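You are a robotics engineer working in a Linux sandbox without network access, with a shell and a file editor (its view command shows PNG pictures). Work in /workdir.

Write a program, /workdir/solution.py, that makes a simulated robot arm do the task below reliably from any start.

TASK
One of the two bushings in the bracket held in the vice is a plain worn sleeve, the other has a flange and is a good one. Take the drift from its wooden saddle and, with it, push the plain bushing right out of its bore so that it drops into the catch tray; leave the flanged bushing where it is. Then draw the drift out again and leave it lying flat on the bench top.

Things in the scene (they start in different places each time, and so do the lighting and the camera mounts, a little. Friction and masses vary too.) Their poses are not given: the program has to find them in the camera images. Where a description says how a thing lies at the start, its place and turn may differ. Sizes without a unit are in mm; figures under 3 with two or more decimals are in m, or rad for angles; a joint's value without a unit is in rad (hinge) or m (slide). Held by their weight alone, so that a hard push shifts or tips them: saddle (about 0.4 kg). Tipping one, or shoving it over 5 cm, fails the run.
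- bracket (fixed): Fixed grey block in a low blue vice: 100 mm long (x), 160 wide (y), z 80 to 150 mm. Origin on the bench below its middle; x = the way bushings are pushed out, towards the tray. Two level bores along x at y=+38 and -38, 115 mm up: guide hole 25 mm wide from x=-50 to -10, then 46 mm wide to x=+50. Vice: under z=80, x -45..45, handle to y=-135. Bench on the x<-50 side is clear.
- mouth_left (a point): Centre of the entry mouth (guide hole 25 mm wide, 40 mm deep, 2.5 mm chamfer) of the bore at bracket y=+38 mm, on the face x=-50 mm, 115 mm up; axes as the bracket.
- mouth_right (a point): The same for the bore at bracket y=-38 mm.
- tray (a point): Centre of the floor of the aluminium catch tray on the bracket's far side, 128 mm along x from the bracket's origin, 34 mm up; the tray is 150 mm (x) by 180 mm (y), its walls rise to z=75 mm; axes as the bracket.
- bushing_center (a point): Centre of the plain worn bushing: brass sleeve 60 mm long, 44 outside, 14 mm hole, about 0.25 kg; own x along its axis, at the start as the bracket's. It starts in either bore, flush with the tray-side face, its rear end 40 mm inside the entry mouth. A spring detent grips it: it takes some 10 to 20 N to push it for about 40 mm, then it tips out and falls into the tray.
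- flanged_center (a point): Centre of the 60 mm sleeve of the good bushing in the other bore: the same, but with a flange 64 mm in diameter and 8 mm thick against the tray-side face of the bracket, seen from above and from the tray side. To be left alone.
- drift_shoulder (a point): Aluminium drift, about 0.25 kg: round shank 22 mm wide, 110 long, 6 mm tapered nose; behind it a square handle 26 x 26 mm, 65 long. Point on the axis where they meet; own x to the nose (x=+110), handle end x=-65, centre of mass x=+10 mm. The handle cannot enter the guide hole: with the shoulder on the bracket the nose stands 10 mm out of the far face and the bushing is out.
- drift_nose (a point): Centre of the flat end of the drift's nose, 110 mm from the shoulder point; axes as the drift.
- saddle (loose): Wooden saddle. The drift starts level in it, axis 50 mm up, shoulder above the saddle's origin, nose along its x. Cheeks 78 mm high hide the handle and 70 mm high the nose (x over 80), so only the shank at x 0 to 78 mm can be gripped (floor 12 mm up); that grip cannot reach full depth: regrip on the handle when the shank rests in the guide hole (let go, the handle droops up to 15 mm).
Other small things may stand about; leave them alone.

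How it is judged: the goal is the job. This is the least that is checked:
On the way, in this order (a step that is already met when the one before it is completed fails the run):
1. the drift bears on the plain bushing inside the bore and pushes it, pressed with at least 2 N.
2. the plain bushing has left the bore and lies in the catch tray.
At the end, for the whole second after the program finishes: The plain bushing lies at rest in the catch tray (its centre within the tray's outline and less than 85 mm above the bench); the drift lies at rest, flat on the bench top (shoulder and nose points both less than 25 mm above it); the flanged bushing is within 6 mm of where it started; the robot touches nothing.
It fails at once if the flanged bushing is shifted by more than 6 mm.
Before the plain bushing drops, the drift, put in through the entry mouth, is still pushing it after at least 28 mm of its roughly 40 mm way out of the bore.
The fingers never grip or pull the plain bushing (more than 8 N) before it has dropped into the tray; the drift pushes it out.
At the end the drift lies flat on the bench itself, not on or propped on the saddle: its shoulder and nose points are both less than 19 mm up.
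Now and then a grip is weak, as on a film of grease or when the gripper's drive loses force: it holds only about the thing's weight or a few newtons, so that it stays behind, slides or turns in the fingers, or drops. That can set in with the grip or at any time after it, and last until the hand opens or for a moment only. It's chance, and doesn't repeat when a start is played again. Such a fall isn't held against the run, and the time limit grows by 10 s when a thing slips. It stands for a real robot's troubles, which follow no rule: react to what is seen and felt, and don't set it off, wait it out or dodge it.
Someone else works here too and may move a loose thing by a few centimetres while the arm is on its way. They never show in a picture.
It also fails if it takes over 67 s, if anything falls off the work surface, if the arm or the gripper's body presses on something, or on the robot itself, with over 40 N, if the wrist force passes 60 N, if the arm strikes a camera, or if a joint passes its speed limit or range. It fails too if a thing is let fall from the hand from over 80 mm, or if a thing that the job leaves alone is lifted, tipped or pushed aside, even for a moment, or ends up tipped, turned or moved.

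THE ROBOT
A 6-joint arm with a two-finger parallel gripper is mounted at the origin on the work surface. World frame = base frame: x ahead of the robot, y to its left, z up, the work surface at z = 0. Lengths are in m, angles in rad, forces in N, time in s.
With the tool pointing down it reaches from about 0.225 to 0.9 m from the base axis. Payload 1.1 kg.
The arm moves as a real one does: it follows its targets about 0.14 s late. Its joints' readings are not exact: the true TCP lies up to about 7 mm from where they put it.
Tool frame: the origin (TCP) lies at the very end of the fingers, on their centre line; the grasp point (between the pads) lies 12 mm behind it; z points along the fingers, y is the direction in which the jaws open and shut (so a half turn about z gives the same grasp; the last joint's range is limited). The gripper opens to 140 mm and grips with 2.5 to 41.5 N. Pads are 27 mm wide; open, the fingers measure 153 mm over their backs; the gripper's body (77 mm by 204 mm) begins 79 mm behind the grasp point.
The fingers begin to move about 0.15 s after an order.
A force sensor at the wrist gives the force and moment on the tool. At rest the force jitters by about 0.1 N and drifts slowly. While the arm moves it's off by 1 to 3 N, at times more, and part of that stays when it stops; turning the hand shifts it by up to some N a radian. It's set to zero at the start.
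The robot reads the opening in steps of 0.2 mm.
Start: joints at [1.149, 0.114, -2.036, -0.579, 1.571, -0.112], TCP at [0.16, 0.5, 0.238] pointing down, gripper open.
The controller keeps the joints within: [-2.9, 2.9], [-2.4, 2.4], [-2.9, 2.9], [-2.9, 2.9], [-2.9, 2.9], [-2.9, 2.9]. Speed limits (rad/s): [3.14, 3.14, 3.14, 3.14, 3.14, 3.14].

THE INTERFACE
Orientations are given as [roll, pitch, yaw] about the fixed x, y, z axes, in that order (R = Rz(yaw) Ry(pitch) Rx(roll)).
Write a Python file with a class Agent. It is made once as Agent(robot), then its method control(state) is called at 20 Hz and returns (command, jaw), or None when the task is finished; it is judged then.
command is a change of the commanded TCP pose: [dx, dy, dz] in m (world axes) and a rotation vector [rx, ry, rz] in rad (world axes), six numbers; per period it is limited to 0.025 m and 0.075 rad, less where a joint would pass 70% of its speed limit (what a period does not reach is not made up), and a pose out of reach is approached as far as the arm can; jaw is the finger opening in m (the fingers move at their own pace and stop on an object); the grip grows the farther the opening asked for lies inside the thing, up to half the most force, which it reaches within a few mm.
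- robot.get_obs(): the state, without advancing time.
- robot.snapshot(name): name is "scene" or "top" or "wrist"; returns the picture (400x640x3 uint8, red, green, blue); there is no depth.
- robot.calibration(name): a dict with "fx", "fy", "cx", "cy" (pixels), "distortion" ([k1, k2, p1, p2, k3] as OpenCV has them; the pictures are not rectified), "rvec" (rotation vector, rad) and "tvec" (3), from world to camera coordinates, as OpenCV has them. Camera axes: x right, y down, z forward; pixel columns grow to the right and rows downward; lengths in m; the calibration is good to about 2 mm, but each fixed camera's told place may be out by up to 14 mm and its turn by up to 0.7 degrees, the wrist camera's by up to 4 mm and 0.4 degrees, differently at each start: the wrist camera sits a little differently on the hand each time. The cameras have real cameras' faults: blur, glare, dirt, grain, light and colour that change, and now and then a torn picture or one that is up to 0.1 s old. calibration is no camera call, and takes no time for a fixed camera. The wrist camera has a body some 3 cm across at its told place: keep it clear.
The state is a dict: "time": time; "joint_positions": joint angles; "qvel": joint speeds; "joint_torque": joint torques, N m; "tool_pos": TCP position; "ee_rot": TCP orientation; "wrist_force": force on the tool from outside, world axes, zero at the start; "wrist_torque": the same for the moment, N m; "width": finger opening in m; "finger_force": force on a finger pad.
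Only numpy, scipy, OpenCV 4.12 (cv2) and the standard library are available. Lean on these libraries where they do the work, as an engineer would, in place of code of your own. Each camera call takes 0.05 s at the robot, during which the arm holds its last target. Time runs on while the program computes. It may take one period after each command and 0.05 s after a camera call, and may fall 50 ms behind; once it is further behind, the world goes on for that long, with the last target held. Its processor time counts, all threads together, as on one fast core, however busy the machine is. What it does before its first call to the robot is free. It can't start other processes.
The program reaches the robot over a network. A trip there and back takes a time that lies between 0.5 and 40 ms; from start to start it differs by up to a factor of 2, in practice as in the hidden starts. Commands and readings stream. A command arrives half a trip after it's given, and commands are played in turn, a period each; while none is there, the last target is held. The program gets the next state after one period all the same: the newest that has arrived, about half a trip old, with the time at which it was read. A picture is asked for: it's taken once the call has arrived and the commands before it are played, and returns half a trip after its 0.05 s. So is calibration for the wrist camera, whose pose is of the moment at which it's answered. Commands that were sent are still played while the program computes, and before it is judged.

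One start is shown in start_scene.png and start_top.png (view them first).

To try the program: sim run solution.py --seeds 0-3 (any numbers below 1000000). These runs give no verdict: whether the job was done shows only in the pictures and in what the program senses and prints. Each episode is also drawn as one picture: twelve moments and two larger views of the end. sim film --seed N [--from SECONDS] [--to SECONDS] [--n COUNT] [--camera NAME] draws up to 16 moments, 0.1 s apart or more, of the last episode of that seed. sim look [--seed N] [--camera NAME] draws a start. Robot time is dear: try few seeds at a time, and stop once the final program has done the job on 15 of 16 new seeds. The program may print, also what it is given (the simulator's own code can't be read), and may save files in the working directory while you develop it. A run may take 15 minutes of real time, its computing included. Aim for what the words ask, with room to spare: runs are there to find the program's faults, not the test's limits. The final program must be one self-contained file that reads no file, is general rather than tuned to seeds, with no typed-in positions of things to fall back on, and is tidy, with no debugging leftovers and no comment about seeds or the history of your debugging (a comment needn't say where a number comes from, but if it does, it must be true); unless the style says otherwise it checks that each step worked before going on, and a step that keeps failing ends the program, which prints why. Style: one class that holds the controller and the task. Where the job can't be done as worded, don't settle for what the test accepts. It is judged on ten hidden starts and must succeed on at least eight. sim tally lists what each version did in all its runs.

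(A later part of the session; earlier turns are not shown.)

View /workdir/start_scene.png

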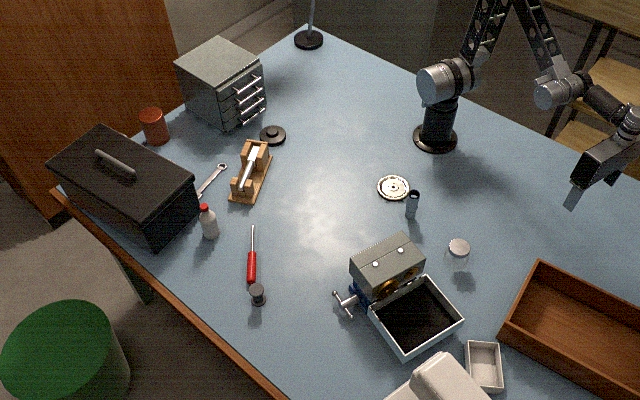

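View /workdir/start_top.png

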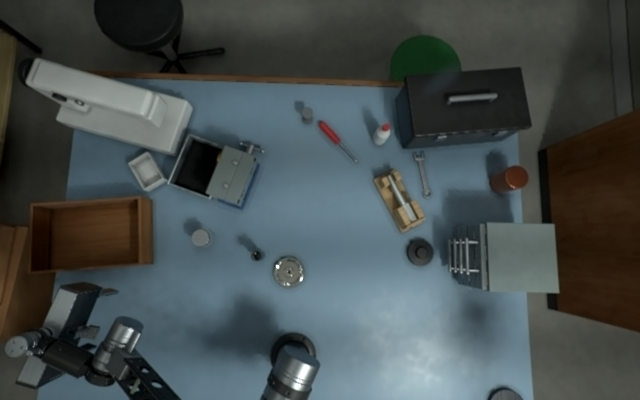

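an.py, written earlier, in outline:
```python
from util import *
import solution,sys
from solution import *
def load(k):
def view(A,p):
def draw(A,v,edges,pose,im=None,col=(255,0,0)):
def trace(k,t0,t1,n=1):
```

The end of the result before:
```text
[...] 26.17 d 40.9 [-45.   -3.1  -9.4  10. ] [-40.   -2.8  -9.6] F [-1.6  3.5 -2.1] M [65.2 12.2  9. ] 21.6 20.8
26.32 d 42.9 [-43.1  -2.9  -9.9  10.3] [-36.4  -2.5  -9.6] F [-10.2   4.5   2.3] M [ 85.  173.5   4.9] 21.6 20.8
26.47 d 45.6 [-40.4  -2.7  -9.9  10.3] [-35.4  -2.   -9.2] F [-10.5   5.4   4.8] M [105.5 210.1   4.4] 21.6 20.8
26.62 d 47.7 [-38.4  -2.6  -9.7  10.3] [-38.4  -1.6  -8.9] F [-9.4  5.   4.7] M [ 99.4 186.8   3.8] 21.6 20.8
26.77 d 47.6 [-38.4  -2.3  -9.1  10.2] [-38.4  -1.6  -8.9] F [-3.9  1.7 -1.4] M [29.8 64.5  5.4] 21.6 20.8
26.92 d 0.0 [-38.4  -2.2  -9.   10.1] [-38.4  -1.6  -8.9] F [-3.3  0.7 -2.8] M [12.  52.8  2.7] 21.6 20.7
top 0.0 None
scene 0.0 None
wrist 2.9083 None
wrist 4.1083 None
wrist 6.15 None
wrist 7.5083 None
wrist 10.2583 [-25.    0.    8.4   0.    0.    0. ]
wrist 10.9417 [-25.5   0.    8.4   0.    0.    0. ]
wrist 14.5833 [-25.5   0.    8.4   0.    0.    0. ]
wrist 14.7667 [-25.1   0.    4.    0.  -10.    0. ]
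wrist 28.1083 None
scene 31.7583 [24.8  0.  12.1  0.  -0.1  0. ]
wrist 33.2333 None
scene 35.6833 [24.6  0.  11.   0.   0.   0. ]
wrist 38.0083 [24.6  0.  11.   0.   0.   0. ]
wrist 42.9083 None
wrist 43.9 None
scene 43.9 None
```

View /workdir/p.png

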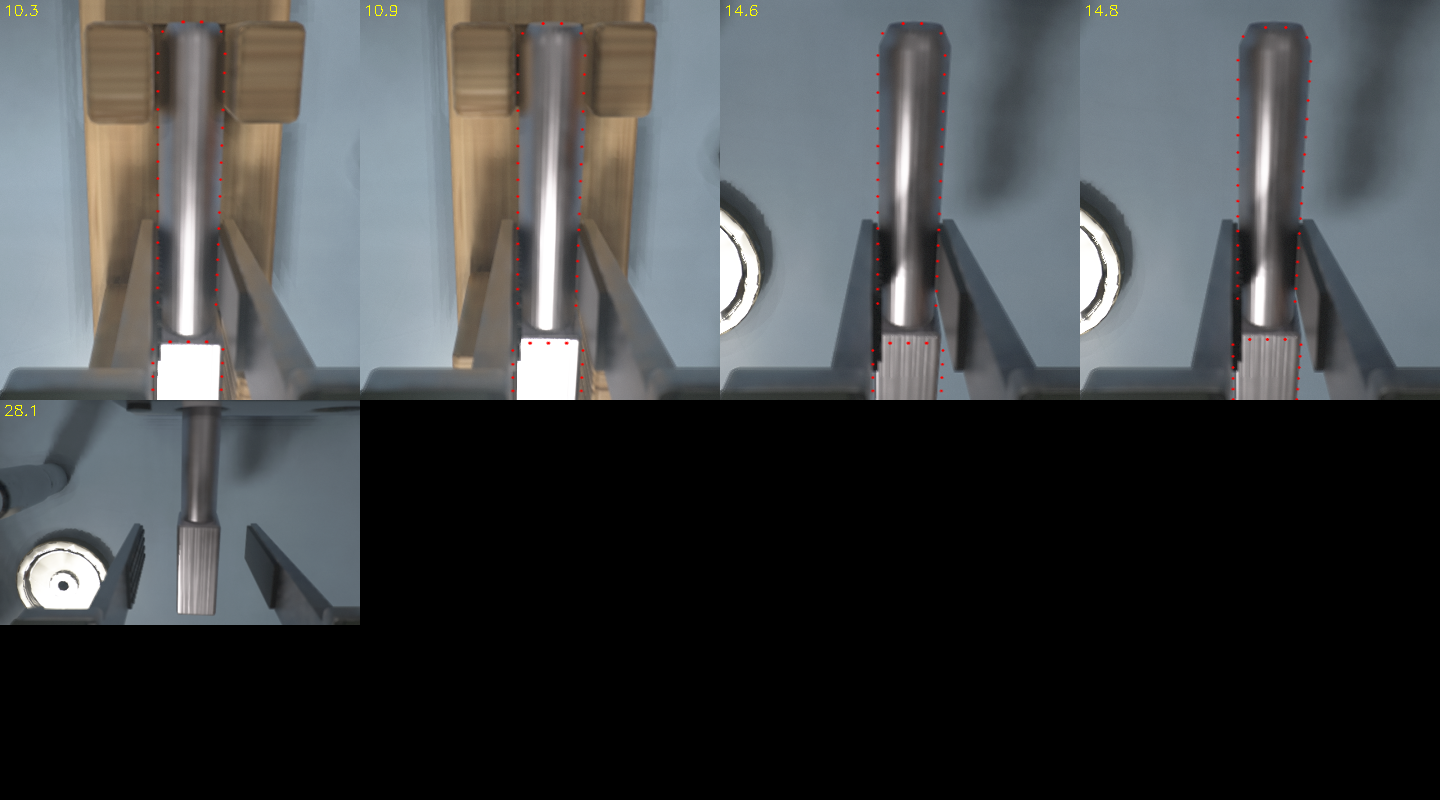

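```bash
cd /workdir; cat > t10.py <<'E'
from an import *
import glob
for k in [0,1,2,3,4,5,6,7,8,9,10,11,12,13,14,15,16,17,18,102,103,200,203]:
    A,D=load(k); out=[]
    P=[p for p in D['pics'] if p['n']=='wrist' and p['held'] is not None and p['held'][0]<0]
    for p in P[:7]:
        v=view(A,p); v.camera=A.mount; v.clear[3:BODY_ROW,3:-3]=1
        h=p['held'].copy(); h=A.turned(h,-h[4])
        best=[]
        for t in np.arange(4,-25,-1)*DEG:
            q,s=A.search([v],A.drift_edges,A.turned(h,t),A.steps(5,.5),A.steps(.5,.25),[0,-MM]); best.append((s,t/DEG,q))
        s,t,q=max(best,key=lambda b:b[0])
        r,sup=A.refine([v],A.drift_edges,q,(0.003,0.0005,0.001,0,0.1,0.002),(3,2))
        nose=lambda q: A.apply(A.frame(*q),(0.11,0,0))
        out.append('%4.1f z%3.0f t%3.0f r%5.1f n[%4.1f %4.1f]'%(p['st']['time'],p['st']['tool_pos'][2]*1e3,t,r[4]/DEG,*((nose(r)-nose(h))*1e3)[[0,2]]))
    print(k,' | '.join(out))
print(A.pose_of(A.mount)*U, v.K)
E
python3 t10.py
```

View /workdir/pics/film_61_203.png

```text
0 10.6 z 50 t  0 r -1.2 n[ 0.3  0.9] | 11.7 z102 t  3 r  0.6 n[ 0.4 -0.6] | 13.8 z103 t  2 r -1.3 n[ 0.3  2.8]
1  9.9 z 45 t -3 r -7.4 n[ 0.7 11.8] | 10.6 z 56 t  4 r  0.4 n[ 0.5 -1.7] | 15.2 z111 t -8 r -8.1 n[-1.1 12.9] | 15.4 z111 t -8 r -8.4 n[-0.1 12.8]
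2 10.6 z 50 t-22 r-20.3 n[-0.5 29.8] | 18.7 z 49 t  0 r  0.9 n[-0.9 -2.1] | 19.7 z 98 t  4 r  0.6 n[-1.0  0.4] | 22.2 z 97 t -1 r -3.5 n[-1.0  4.7]
3 10.9 z 50 t  1 r  1.3 n[ 1.1 -2.1] | 11.9 z 99 t  1 r  0.4 n[ 1.1 -0.4] | 13.9 z100 t  0 r -2.0 n[ 2.0  3.6]
4 10.3 z 51 t -2 r  1.3 n[ 1.2 -1.4] | 11.4 z103 t  0 r  0.9 n[ 1.2 -0.7] | 12.8 z103 t  1 r  0.5 n[ 1.1 -0.1]
5 10.2 z 57 t -4 r -0.5 n[ 0.6 -1.0] | 18.0 z 54 t -6 r -5.5 n[-1.6  9.0] | 21.3 z110 t -2 r -2.9 n[-1.1  4.4]
6 10.1 z 51 t-24 r-25.1 n[-1.8 38.4] | 18.2 z 50 t  1 r -0.8 n[-0.2  1.9] | 19.2 z100 t  1 r -0.8 n[-0.2  1.8] | 21.2 z100 t  1 r -0.8 n[-0.2  1.6] | 23.9 z101 t -3 r -4.0 n[-0.3  5.9] | 26.8 z101 t-10 r-10.0 n[-0.4 15.1] | 29.9 z101 t-20 r-21.3 n[-3.0 33.8]
7 10.3 z 55 t  4 r -0.3 n[ 1.0 -0.1] | 13.5 z109 t -7 r-14.7 n[-6.4 24.5] | 25.7 z 16 t  2 r  0.1 n[-0.3 -0.4] | 27.9 z108 t  2 r -0.9 n[-0.2  1.0]
8 10.6 z 55 t -1 r  1.2 n[ 1.0 -0.4] | 14.3 z108 t  4 r  4.3 n[-0.6 -6.7]
9 10.5 z 46 t  2 r  1.6 n[-0.1 -4.4] | 11.3 z 57 t -2 r -1.1 n[-0.3 -0.3] | 16.1 z111 t -8 r-10.0 n[-0.2 15.3] | 16.3 z111 t-11 r-11.8 n[-3.5 16.1]
10 10.5 z 58 t  0 r  1.4 n[ 0.3 -2.6] | 13.1 z112 t -2 r  0.8 n[ 0.1 -1.8]
11 19.0 z 36 t -4 r -2.0 n[-1.1  2.8] | 19.8 z 50 t  3 r  2.1 n[ 0.6 -1.7] | 20.9 z101 t  1 r  1.2 n[ 0.6 -0.3] | 23.2 z104 t -1 r -0.8 n[-1.3  0.9] | 26.4 z104 t -2 r -1.1 n[-1.2  1.4]
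12 10.4 z 56 t -1 r -0.9 n[ 1.2  2.5] | 25.1 z 16 t  1 r -0.7 n[-0.6  1.5] | 27.8 z109 t -1 r -1.2 n[-0.5  2.4]
13 10.6 z 55 t -7 r -2.1 n[ 0.6  3.3] | 19.4 z 16 t  1 r -0.3 n[-1.8  0.2] | 21.9 z107 t  0 r -2.2 n[-2.1  3.3]
14 11.0 z 56 t -4 r -3.5 n[-1.0  4.7] | 20.1 z 17 t  4 r  1.1 n[-1.4 -0.1] | 22.6 z110 t  1 r -1.8 n[-1.3  2.4]
15 10.7 z 55 t  4 r  2.0 n[ 0.6 -2.3] | 14.0 z112 t -4 r -2.8 n[ 0.4  3.6]
16 10.7 z 55 t -9 r -3.6 n[ 1.5  2.9] | 19.5 z 54 t -2 r -4.0 n[ 1.2  6.8] | 22.1 z107 t -3 r -3.9 n[ 1.2  7.0]
17 10.6 z 56 t  0 r  2.8 n[ 0.8 -3.1] | 19.4 z 52 t-13 r-11.0 n[ 3.6 15.9] | 27.4 z 54 t -1 r  0.1 n[-1.4 -0.5] | 29.9 z111 t -1 r -1.1 n[-1.1  1.6]
18 10.8 z 57 t  0 r  0.8 n[ 0.6 -0.0] | 18.8 z 55 t -3 r -2.8 n[-1.3  4.6] | 22.3 z110 t -4 r -1.8 n[ 0.6  2.7]
102  9.9 z 43 t -7 r -6.5 n[ 1.3  7.5] | 10.7 z 55 t -2 r -2.0 n[ 0.3  4.0] | 13.3 z112 t -3 r -3.1 n[-1.8  4.7]
103 10.3 z 44 t -1 r -0.2 n[ 1.0  0.9] | 11.1 z 56 t -1 r -0.5 n[ 0.0  1.4] | 14.1 z112 t -1 r  0.9 n[ 0.1 -0.9]
200 10.1 z 48 t  2 r  0.6 n[ 0.2 -0.7] | 10.9 z 59 t  2 r -0.7 n[-0.3  1.2] | 14.2 z113 t  2 r  2.1 n[-0.1 -3.0] | 14.4 z113 t  4 r  2.6 n[-0.1 -3.7]
203 10.3 z 45 t -3 r -2.9 n[-2.2  2.9] | 10.9 z 56 t-12 r -8.9 n[-2.9  9.2] | 14.6 z109 t-10 r -8.0 n[ 0.3  9.7] | 14.8 z109 t-10 r -8.0 n[-0.5  9.7]
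[ 78.6  11.6 177.2 164.6  -0.  -90. ] [[489.6   0.  316.4]
 [  0.  489.6 177.2]
 [  0.    0.    1. ]]
```

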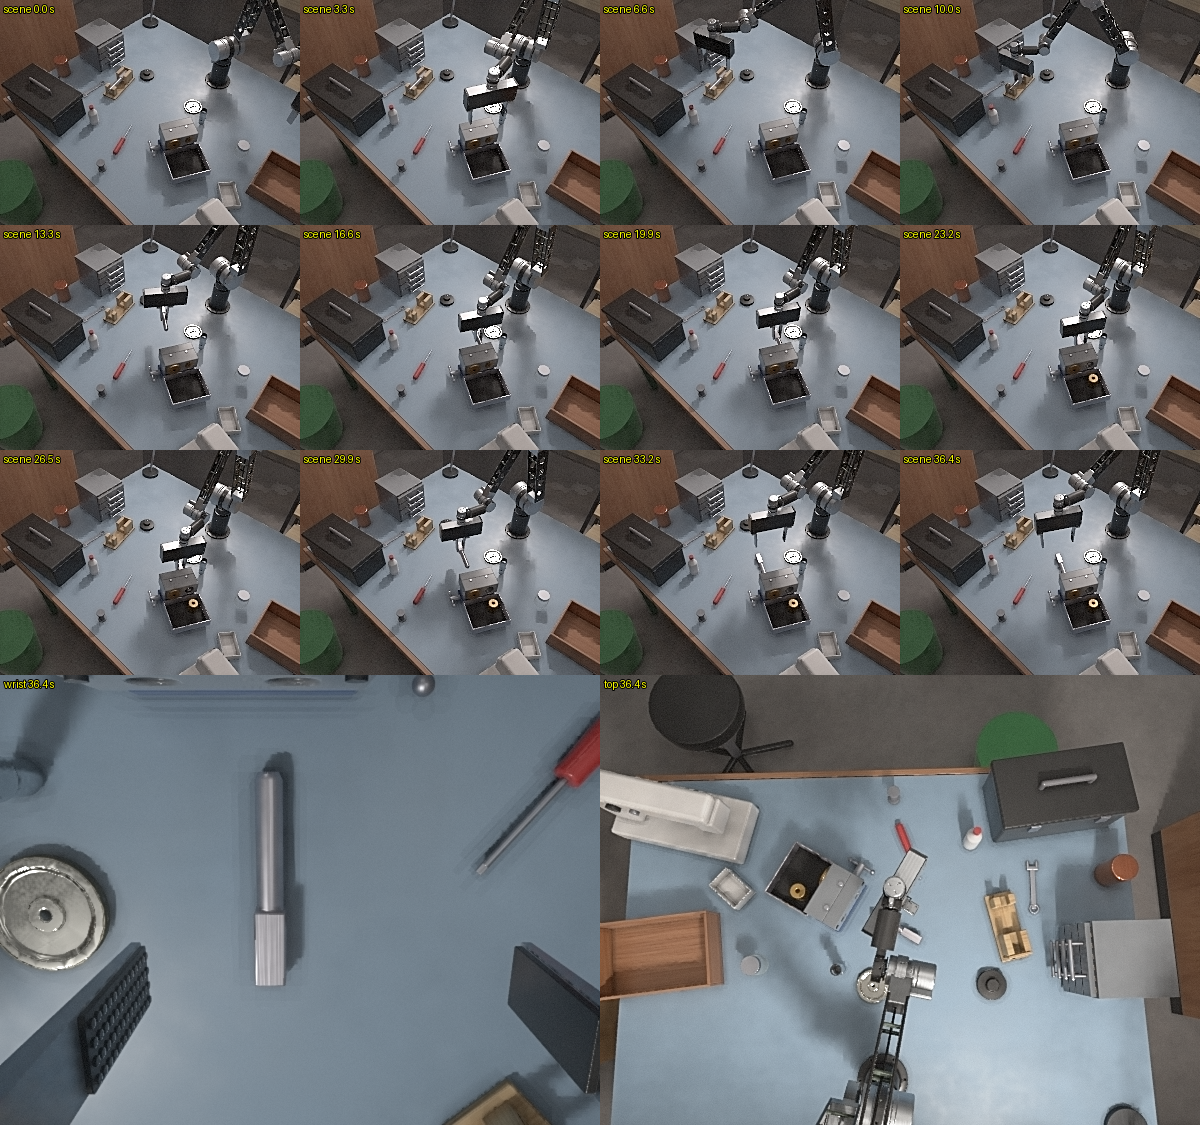

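```bash
cd /workdir; cat > t11.py <<'E'
from an import *
I=[]
for k in [0,1,2,3,4,5,6,7,8,9,10,11,12,13,14,15,16,17,18,102,103,200,203]:
    A,D=load(k); out=[]
    for p in [p for p in D['pics'] if p['n']=='wrist' and p['held'] is not None]:
        v=view(A,p); v.camera=A.mount; A.held=p['held']
        def share(pieces, near, far):
            uv, steps, slope, peak = A.profiles(v, np.array(pieces), A.held, far)
            slope = slope * (peak & (uv[..., 1].max(1) < BODY_ROW)) + v.noise / 2
            return np.median(slope[:, np.abs(steps) <= near].max(1) / slope.max(1))
        bs=A.held[X]<0
        sh=share([[(-0.0018, -0.008, 0.0125), (-0.0018, 0.003, 0.0125)]], 8 if bs else 13, 32)
        st=(0.058 if bs else 0.006) + 0.014 * np.arange(3)
        o=[share([[(x, s*0.0112, 0), (x + 0.014, s*0.0112, 0)] for x in st], 3.5, 10) for s in (-1,1)]
        out.append('%4.1f%s %.2f %.2f/%.2f'%(p['st']['time'],'s' if bs else 'h',sh,*o))
    print(k,' | '.join(out))
    S=[p for p in D['pics'] if p['n']=='scene']
    x, y = np.meshgrid(np.arange(0.070, 0.19, 0.002), np.arange(-0.08, 0.08, 0.002))
    points = A.apply(A.frame(*A.bracket), np.stack([x, y, np.full_like(x, 0.06)], -1))
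    V=[view(A,p) for p in S]; R=[A.sample(v.image,A.project(v,points)) for v in V]
    W=[A.warmth(cv2.GaussianBlur(r,(0,0),1.5)) for r in R]
    print('     tray',[[int(np.sum(w-np.maximum(W[0],np.median(w))>t)*4) for t in (.15,.1,.07)] for w in W[1:]])
    if k in (203,16,200): I+=[cv2.resize(r,None,fx=4,fy=4) for r in (R[0],R[-1])]
grid(I,6,'p.png')
pics(200,'q.png',9,30)
E
python3 t11.py
```

View /workdir/p.png

View /workdir/q.png

```text
0 10.6s 1.00 1.00/1.00 | 11.7s 1.00 1.00/1.00 | 13.8s 1.00 1.00/0.66 | 24.5h 1.00 1.00/1.00
     tray [[3200, 3576, 3908]]
1  9.9s 1.00 1.00/1.00 | 10.6s 1.00 1.00/1.00 | 15.2s 1.00 0.34/1.00 | 15.4s 1.00 1.00/1.00 | 25.4h 1.00 1.00/1.00
     tray [[3044, 3300, 3460], [3044, 3308, 3452]]
2 10.6s 0.10 1.00/0.60 | 18.7s 1.00 0.76/1.00 | 19.7s 1.00 1.00/1.00 | 22.2s 1.00 1.00/1.00 | 32.9h 1.00 0.72/1.00
     tray [[3244, 3536, 3784]]
3 10.9s 1.00 1.00/1.00 | 11.9s 1.00 1.00/1.00 | 13.9s 1.00 1.00/1.00 | 24.7h 1.00 1.00/1.00
     tray [[3392, 3624, 3760]]
4 10.3s 1.00 1.00/1.00 | 11.4s 1.00 1.00/1.00 | 12.8s 1.00 1.00/1.00 | 23.6h 1.00 1.00/1.00
     tray [[3896, 4260, 4452]]
5 10.2s 1.00 1.00/1.00 | 18.0s 1.00 0.84/1.00 | 21.3s 1.00 1.00/1.00 | 31.3h 1.00 1.00/1.00
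     tray [[3728, 4016, 4380]]
6 10.1s 0.02 0.28/0.79 | 18.2s 1.00 1.00/1.00 | 19.2s 1.00 1.00/1.00 | 21.2s 1.00 1.00/1.00 | 23.9s 1.00 1.00/1.00 | 26.8s 1.00 0.61/1.00 | 29.9s 0.10 0.70/1.00 | 33.5s 0.13 0.80/0.95 | 45.3s 1.00 1.00/1.00 | 46.6s 1.00 1.00/1.00 | 47.9s 1.00 1.00/1.00 | 58.6h 1.00 1.00/1.00
     tray [[2488, 3164, 3452]]
7 10.3s 1.00 1.00/1.00 | 13.5s 0.78 0.82/0.94 | 25.7s 1.00 1.00/1.00 | 27.9s 1.00 1.00/1.00 | 42.8h 1.00 1.00/1.00
     tray [[0, 0, 0], [2256, 2664, 3000]]
8 10.6s 1.00 1.00/1.00 | 14.3s 1.00 1.00/1.00 | 27.8h 1.00 1.00/1.00
     tray [[4048, 4840, 5376]]
9 10.5s 1.00 1.00/1.00 | 11.3s 1.00 1.00/1.00 | 16.1s 1.00 0.65/1.00 | 16.3s 1.00 1.00/1.00 | 26.4h 1.00 1.00/1.00
     tray [[3040, 3272, 3488], [3044, 3388, 3688]]
10 10.5s 1.00 1.00/1.00 | 13.1s 1.00 1.00/1.00 | 23.2h 1.00 1.00/1.00
     tray [[2888, 3108, 3240]]
11 19.0s 1.00 1.00/1.00 | 19.8s 1.00 0.87/1.00 | 20.9s 1.00 1.00/1.00 | 23.2s 1.00 0.80/1.00 | 26.4s 1.00 0.81/1.00
     tray []
12 10.4s 0.96 1.00/1.00 | 25.1s 1.00 1.00/1.00 | 27.8s 1.00 1.00/1.00 | 37.8h 1.00 1.00/1.00
     tray [[2836, 3136, 3324]]
13 10.6s 1.00 0.94/1.00 | 19.4s 1.00 1.00/0.38 | 21.9s 0.51 1.00/1.00 | 32.0h 1.00 1.00/1.00
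     tray [[3656, 3836, 4016]]
14 11.0s 1.00 1.00/1.00 | 20.1s 1.00 0.93/1.00 | 22.6s 1.00 0.89/1.00 | 32.6h 1.00 0.89/1.00
     tray [[2776, 3420, 4084]]
15 10.7s 1.00 1.00/1.00 | 14.0s 1.00 1.00/1.00 | 24.2h 1.00 0.88/1.00
     tray [[2740, 3068, 3288]]
16 10.7s 1.00 1.00/1.00 | 19.5s 1.00 1.00/1.00 | 22.1s 1.00 0.33/1.00 | 32.1h 1.00 1.00/1.00
     tray [[1980, 2248, 2524]]
17 10.6s 1.00 1.00/1.00 | 19.4s 0.21 0.50/0.07 | 27.4s 1.00 1.00/1.00 | 29.9s 1.00 1.00/1.00 | 39.9h 1.00 1.00/1.00
     tray [[3164, 3348, 3492]]
18 10.8s 1.00 1.00/1.00 | 18.8s 1.00 1.00/1.00 | 22.3s 1.00 1.00/1.00 | 32.4h 1.00 1.00/1.00
     tray [[2348, 2792, 3184]]
102  9.9s 1.00 1.00/1.00 | 10.7s 1.00 0.49/1.00 | 13.3s 1.00 1.00/1.00 | 23.3h 1.00 1.00/1.00
     tray [[2400, 3860, 5268], [2384, 3900, 5340]]
103 10.3s 1.00 1.00/1.00 | 11.1s 1.00 1.00/1.00 | 14.1s 1.00 1.00/1.00 | 24.1h 1.00 1.00/1.00
     tray [[2868, 3504, 3972], [2880, 3548, 4056]]
200 10.1s 1.00 1.00/1.00 | 10.9s 1.00 1.00/1.00 | 14.2s 1.00 0.78/1.00 | 14.4s 1.00 0.73/1.00 | 24.6h 1.00 0.29/1.00
     tray [[2772, 3384, 3792], [2748, 3292, 3548]]
203 10.3s 1.00 1.00/0.69 | 10.9s 1.00 1.00/1.00 | 14.6s 1.00 0.38/1.00 | 14.8s 1.00 1.00/1.00 | 38.0h 1.00 0.35/0.04
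     tray [[28, 1368, 2264], [12, 1320, 2248], [24, 1348, 2160]]
```

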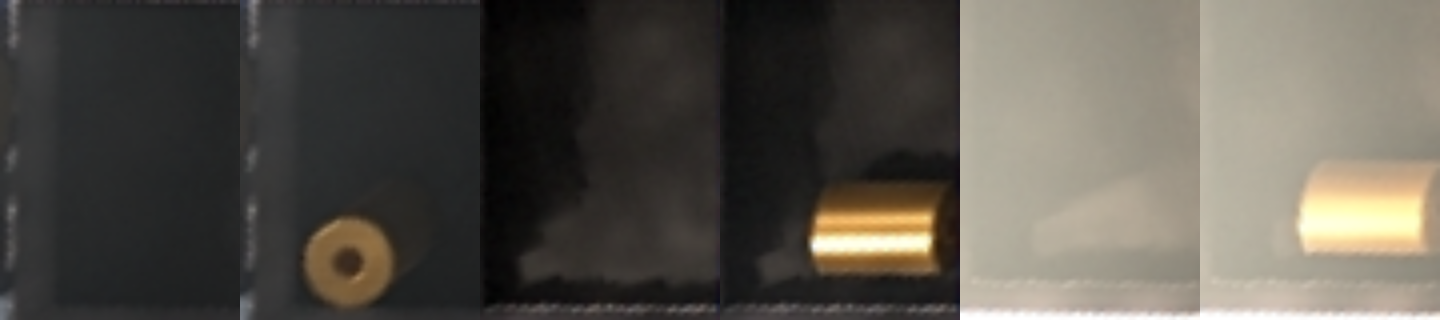

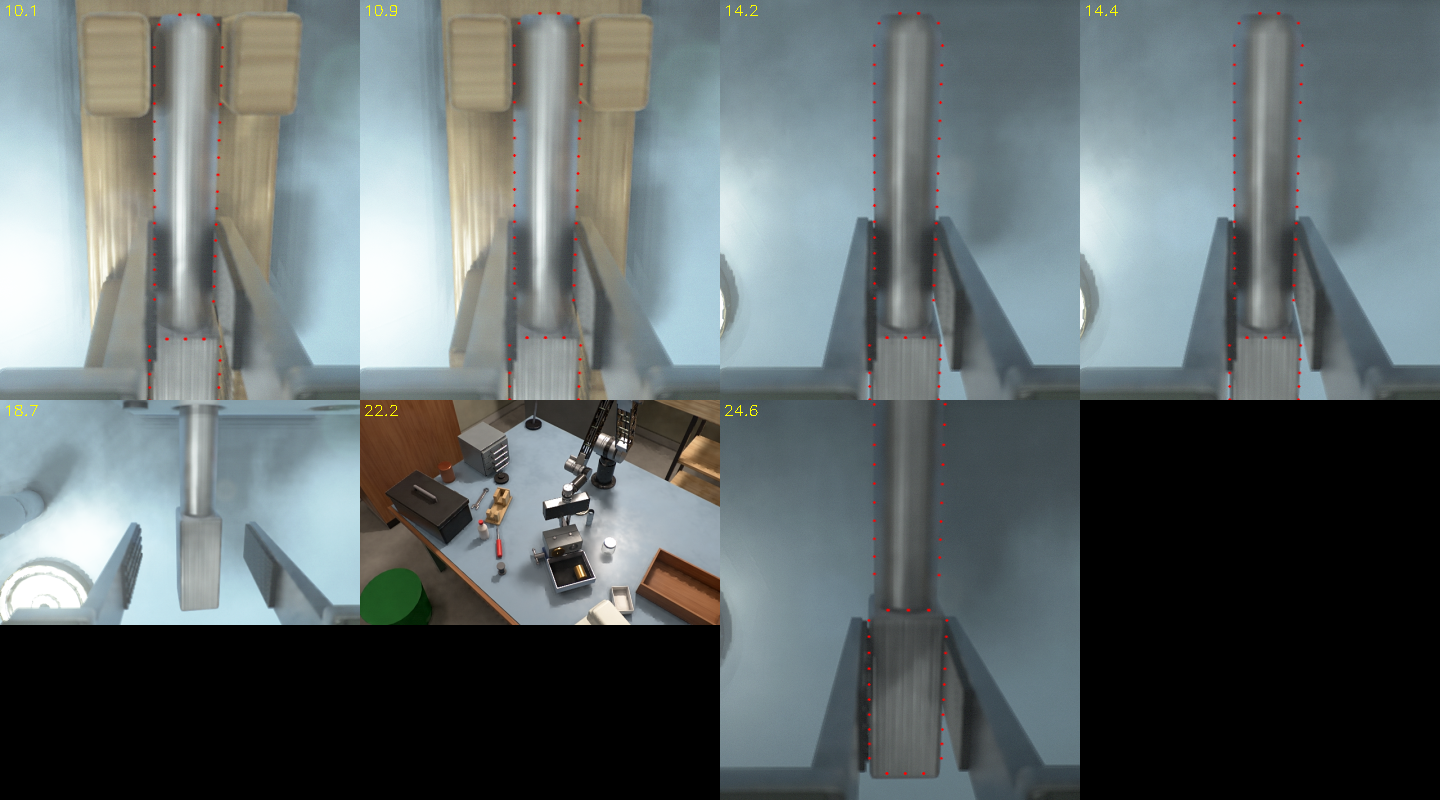

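```bash
cd /workdir; python3 -c "
from an import *
pics(203,'p.png',33,44)
trace(203,34.5,42,3)
"; cat ed1.py | head -20
```

View /workdir/p.png

```text
34.53 d 103.6 [-29.8  -0.4 -14.4  -4.2] [-29.9   0.3 -14.8] F [-0.5 -0.4  0.3] M [-11.2  12.8  -1.5] 26.1 20.5
34.68 d 103.6 [-29.8  -0.4 -14.4  -4.2] [-30.2   0.2 -13.8] F [-0.5 -0.4  0.1] M [-12.5  11.6  -2.9] 26.1 20.5
34.83 d 103.3 [-30.4  -0.6 -14.4  -3.3] [-31.   0. -11.] F [-0.1 -0.9  3.4] M [-13.2 -22.6  -3.2] 26.1 20.5
34.98 d 103.8 [-30.7  -0.1 -12.2  -0.6] [-31.   0. -11.] F [-0.  -0.2 -1.5] M [-7.4  4.9 -0.7] 26.1 20.5
35.13 d 103.6 [-31.    0.2 -11.7  -0. ] [-31.   0. -11.] F [ 0.1 -0.3 -1.4] M [-12.4   1.   -2.3] 26.1 20.5
35.28 d 103.3 [-31.3   0.2 -11.6   0. ] [-31.2  -0.  -11. ] F [-0.1  0.  -0.3] M [-5.7  3.6 -1.6] 26.1 20.5
35.43 d 103.3 [-31.3   0.2 -11.4   0. ] [-31.2  -0.  -11. ] F [-0.2  0.3 -0.1] M [-1.9  7.3 -0.2] 26.1 20.5
35.58 d 103.3 [-31.2   0.2 -11.3   0. ] [-31.2  -0.  -11. ] F [-0.2  0.6 -0.4] M [-2.7  7.4 -0.6] 26.1 20.5
35.92 d 103.5 [-31.1  -0.1 -11.    0. ] [-39.   0. -11.] F [-0.1  0.5 -0.5] M [-1.7  6.1 -0.3] 26.1 20.5
36.08 d 99.5 [-35.1  -0.5 -10.4  -0. ] [-50.6   0.  -11. ] F [0.2 0.5 0. ] M [-3.9  2.9  0.3] 26.1 20.5
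36.23 d 87.7 [-46.8  -0.1 -10.7  -0. ] [-62.3   0.  -11. ] F [ 0.1  0.8 -0.5] M [-1.5  6.6  0.2] 26.1 20.5
36.38 d 75.7 [-58.9  -0.3 -10.8  -0. ] [-74.   0. -11.] F [-0.2  1.4 -0.3] M [-2.   7.2  0.1] 26.1 20.5
36.52 d 63.9 [-70.7  -0.3 -10.8  -0. ] [-85.7   0.  -11. ] F [ 0.3  1.1 -0.9] M [-1.9  7.4  0.7] 26.1 20.5
36.67 d 52.2 [-82.4  -0.3 -10.9  -0. ] [-97.3   0.  -11. ] F [-0.4  0.8 -0.3] M [-3.1  7.9  0.4] 26.1 20.5
36.83 d 40.5 [-94.   -0.3 -10.9  -0. ] [-109.    0.  -11.] F [ 0.1  0.4 -0.5] M [-1.1  7.2  0.4] 26.1 20.5
36.98 d 28.9 [-105.7   -0.3  -10.9   -0. ] [-120.7    0.   -11. ] F [0.2 0.3 0. ] M [-2.9  8.  -0.9] 26.1 20.5
37.12 d 17.2 [-117.3   -0.2  -10.9   -0. ] [-132.3    0.   -11. ] F [-0.4  0.5 -1.2] M [-1.1  7.7  0.5] 26.1 20.5
37.27 d 5.5 [-129.    -0.2  -10.9   -0. ] [-144.    0.  -11.] F [-0.5  1.5  0.4] M [-1.7  7.8 -2.4] 26.1 20.5
37.42 d -6.1 [-140.7   -0.2  -10.9   -0. ] [-155.7    0.   -11. ] F [-0.7  0.  -0.3] M [-1.5  7.4 -0.9] 26.1 20.5
37.58 d -17.8 [-152.3   -0.2  -10.9   -0. ] [-159.6    0.   -11. ] F [-0.8  0.6 -0.3] M [-2.7  6.4  0.1] 26.1 20.5
37.73 d -24.3 [-158.8   -0.2  -10.9   -0. ] [-159.6    0.   -11. ] F [-0.5  0.6 -0.5] M [-2.5  9.  -0.1] 26.1 20.5
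38.12 d -24.8 [-159.3   -0.2  -10.9   -0. ] [-161.7   -5.   -11. ] F [-0.2  0.5 -0.4] M [-2.3  6.4 -0.6] 26.1 20.5
38.27 d -26.4 [-160.9   -2.8  -10.8   -0. ] [-170.4  -25.   -11. ] F [ 0.1  1.6 -0.7] M [7.  4.3 0. ] 26.1 20.5
38.42 d -33.1 [-167.6  -19.5  -10.6   -0. ] [-180.   -47.4  -11. ] F [-0.8  1.1  0.4] M [1.1 5.1 0.2] 26.1 20.5
38.57 d -42.6 [-177.2  -42.   -10.8   -0. ] [-184.6  -58.   -11. ] F [ 0.7  0.5 -0. ] M [-6.   9.2 -0.6] 26.1 20.5
38.72 d -49.0 [-183.5  -56.1  -11.1   -0. ] [-184.6  -58.   -11. ] F [-0.8 -1.  -0.4] M [-11.   11.4  -0.3] 26.1 20.5
38.87 d -49.9 [-184.5  -57.8  -11.1   -0. ] [-184.5  -57.8  -12.2] F [0. 0. 0.] M [-3.8  7.2  0.3] 26.1 20.5
39.02 d -49.9 [-184.5  -57.9  -11.6   -0. ] [-184.5  -57.8  -25.3] F [-0.4  0.7  0.4] M [ 3.7  6.9 -1.5] 26.1 20.5
39.17 d -49.5 [-184.   -60.   -19.8   -0.1] [-184.5  -57.8  -48. ] F [ 0.6 -1.   0.8] M [-2.4  6.6 -0.8] 26.1 20.5
39.32 d -49.6 [-184.1  -59.6  -40.4   -0. ] [-184.5  -57.8  -73.1] F [-1.1  0.5  0.7] M [-1.6  6.3  0.1] 26.1 20.5
39.47 d -49.6 [-184.2  -59.2  -65.5   -0. ] [-184.5  -57.8  -93.4] F [-0.4  0.1 -0.1] M [-2.   5.7 -0.9] 26.1 20.5
39.62 d -49.8 [-184.3  -58.6  -87.9    0. ] [-184.5  -57.8 -101.8] F [-0.5 -0.5  1.6] M [-1.9  5.8  0.5] 26.1 20.5
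39.77 d -49.9 [-184.5  -57.9 -100.4    0. ] [-184.5  -57.8 -102.7] F [0.3 0.2 0.2] M [-0.7  7.6  0.2] 26.1 20.5
39.92 d -49.7 [-184.3  -58.8 -101.7   -0. ] [-184.5  -57.8 -104.9] F [-0.4 -0.5  0.3] M [-1.1  7.1 -0.7] 26.1 20.5
40.07 d -49.7 [-184.2  -58.9 -103.2   -0. ] [-184.5  -57.8 -107.7] F [ 0.  -0.4  1. ] M [-1.9  6.5 -1.5] 26.1 20.5
40.22 d -49.8 [-184.3  -58.5 -106.4   -0. ] [-184.5  -57.8 -110.2] F [-0.1 -0.4  0.5] M [-1.7  7.4  0. ] 26.1 20.5
40.37 d -49.8 [-184.4  -58.3 -109.3   -0. ] [-184.5  -57.8 -111.7] F [ 0.  -0.2  0.8] M [-2.   8.1 -1. ] 26.1 20.5
40.52 d -49.9 [-184.4  -58.1 -111.1   -0. ] [-184.5  -57.8 -111.8] F [-0.2  0.1  0.5] M [-0.3  8.5 -0.1] 26.1 20.5
40.67 d 0.0 [-184.4  -58.2 -111.5   -0. ] [-184.5  -57.8 -111.8] F [ 0.  -0.3  0.5] M [-1.4  5.8 -1.7] 26.1 20.5
40.82 d 0.0 [-184.4  -58.2 -111.5   -0. ] [-184.5  -57.8 -111.8] F [-0.  -0.2  0.4] M [-1.9  7.3  0.2] 26.1 20.5
40.97 d 0.0 [-184.3  -58.5 -111.3   -0. ] [-184.5  -57.8 -110. ] F [ 0.1 -0.3  2.8] M [-2.8 -0.2  0.6] 43.4 0.0
41.12 d 0.0 [-184.4  -58.1 -110.7   -0. ] [-184.5  -57.8  -87.2] F [ 0.4 -0.1  2.5] M [-0.6 -0.3  0.3] 45.9 0.0
41.27 d 0.0 [-184.7  -56.7  -95.6    0. ] [-184.5  -57.8  -47. ] F [0.7 1.  1.2] M [-2.5  0.2 -1. ] 46.1 0.0
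41.42 d 0.0 [-184.6  -56.8  -60.2    0. ] [-184.5  -57.8   -1. ] F [-0.7 -2.6  1.2] M [-2.3  1.2  0.8] 46.1 0.0
41.57 d 0.0 [-184.4  -58.   -14.9   -0. ] [-184.5  -57.8   39.2] F [-2.1 -0.   3.5] M [-1.4  1.  -1.3] 46.1 0.0
41.72 d 0.0 [-184.2  -58.7   28.1   -0.1] [-184.5  -57.8   62. ] F [-0.7  1.   2. ] M [-0.2  1.5 -1.2] 46.1 0.0
41.87 d 0.0 [-184.2  -59.    56.9   -0.1] [-179.7  -55.2   66. ] F [-0.8 -0.1  2.6] M [-2.8  1.7 -1.6] 46.1 0.0
s=open('solution.py').read()
def between(a,b,new):
    global s
    i=s.index(a); j=s.index(b,i); s=s[:i]+new+s[j:]
def rep(a,b):
    global s
    assert s.count(a)==1,(a,s.count(a)); s=s.replace(a,b)
rep('REGRIP_DEPTH, HOME_DEPTH = 0.056, 0.103 ','REGRIP_DEPTH, HOME_DEPTH = 0.052, 0.103 ')
rep('STANDOFF = 0.012                                # nose to face, before entering and after leaving\n','STANDOFF = 0.025                                # nose to face, before entering and after leaving\nDRAG = 0.07                                     # how far a dangling drift is drawn along to lay it flat\n')
rep("        self.bushing_out = False\n","        self.last_seen = None       # the drift's pose when it was last let go or lost\n        self.bushing_out = False\n")
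rep("        self.bracket = None\n","        self.first_top = self.first_scene = None\n        self.top_error = None       # what the top camera's places are out by, near the bracket\n        self.bracket = None\n")
between('        drift = yield from self.find_drift_in_saddle()','    def inspect_bracket','''        yield from self.inspect_saddle()
        drift = self.seated()
        for _ in range(9):
            try:
                if self.in_bore(drift):
                    yield from self.take_handle(drift)
                    if not self.bushing_out:
                        yield from self.push_home()
                    yield from self.withdraw()
```

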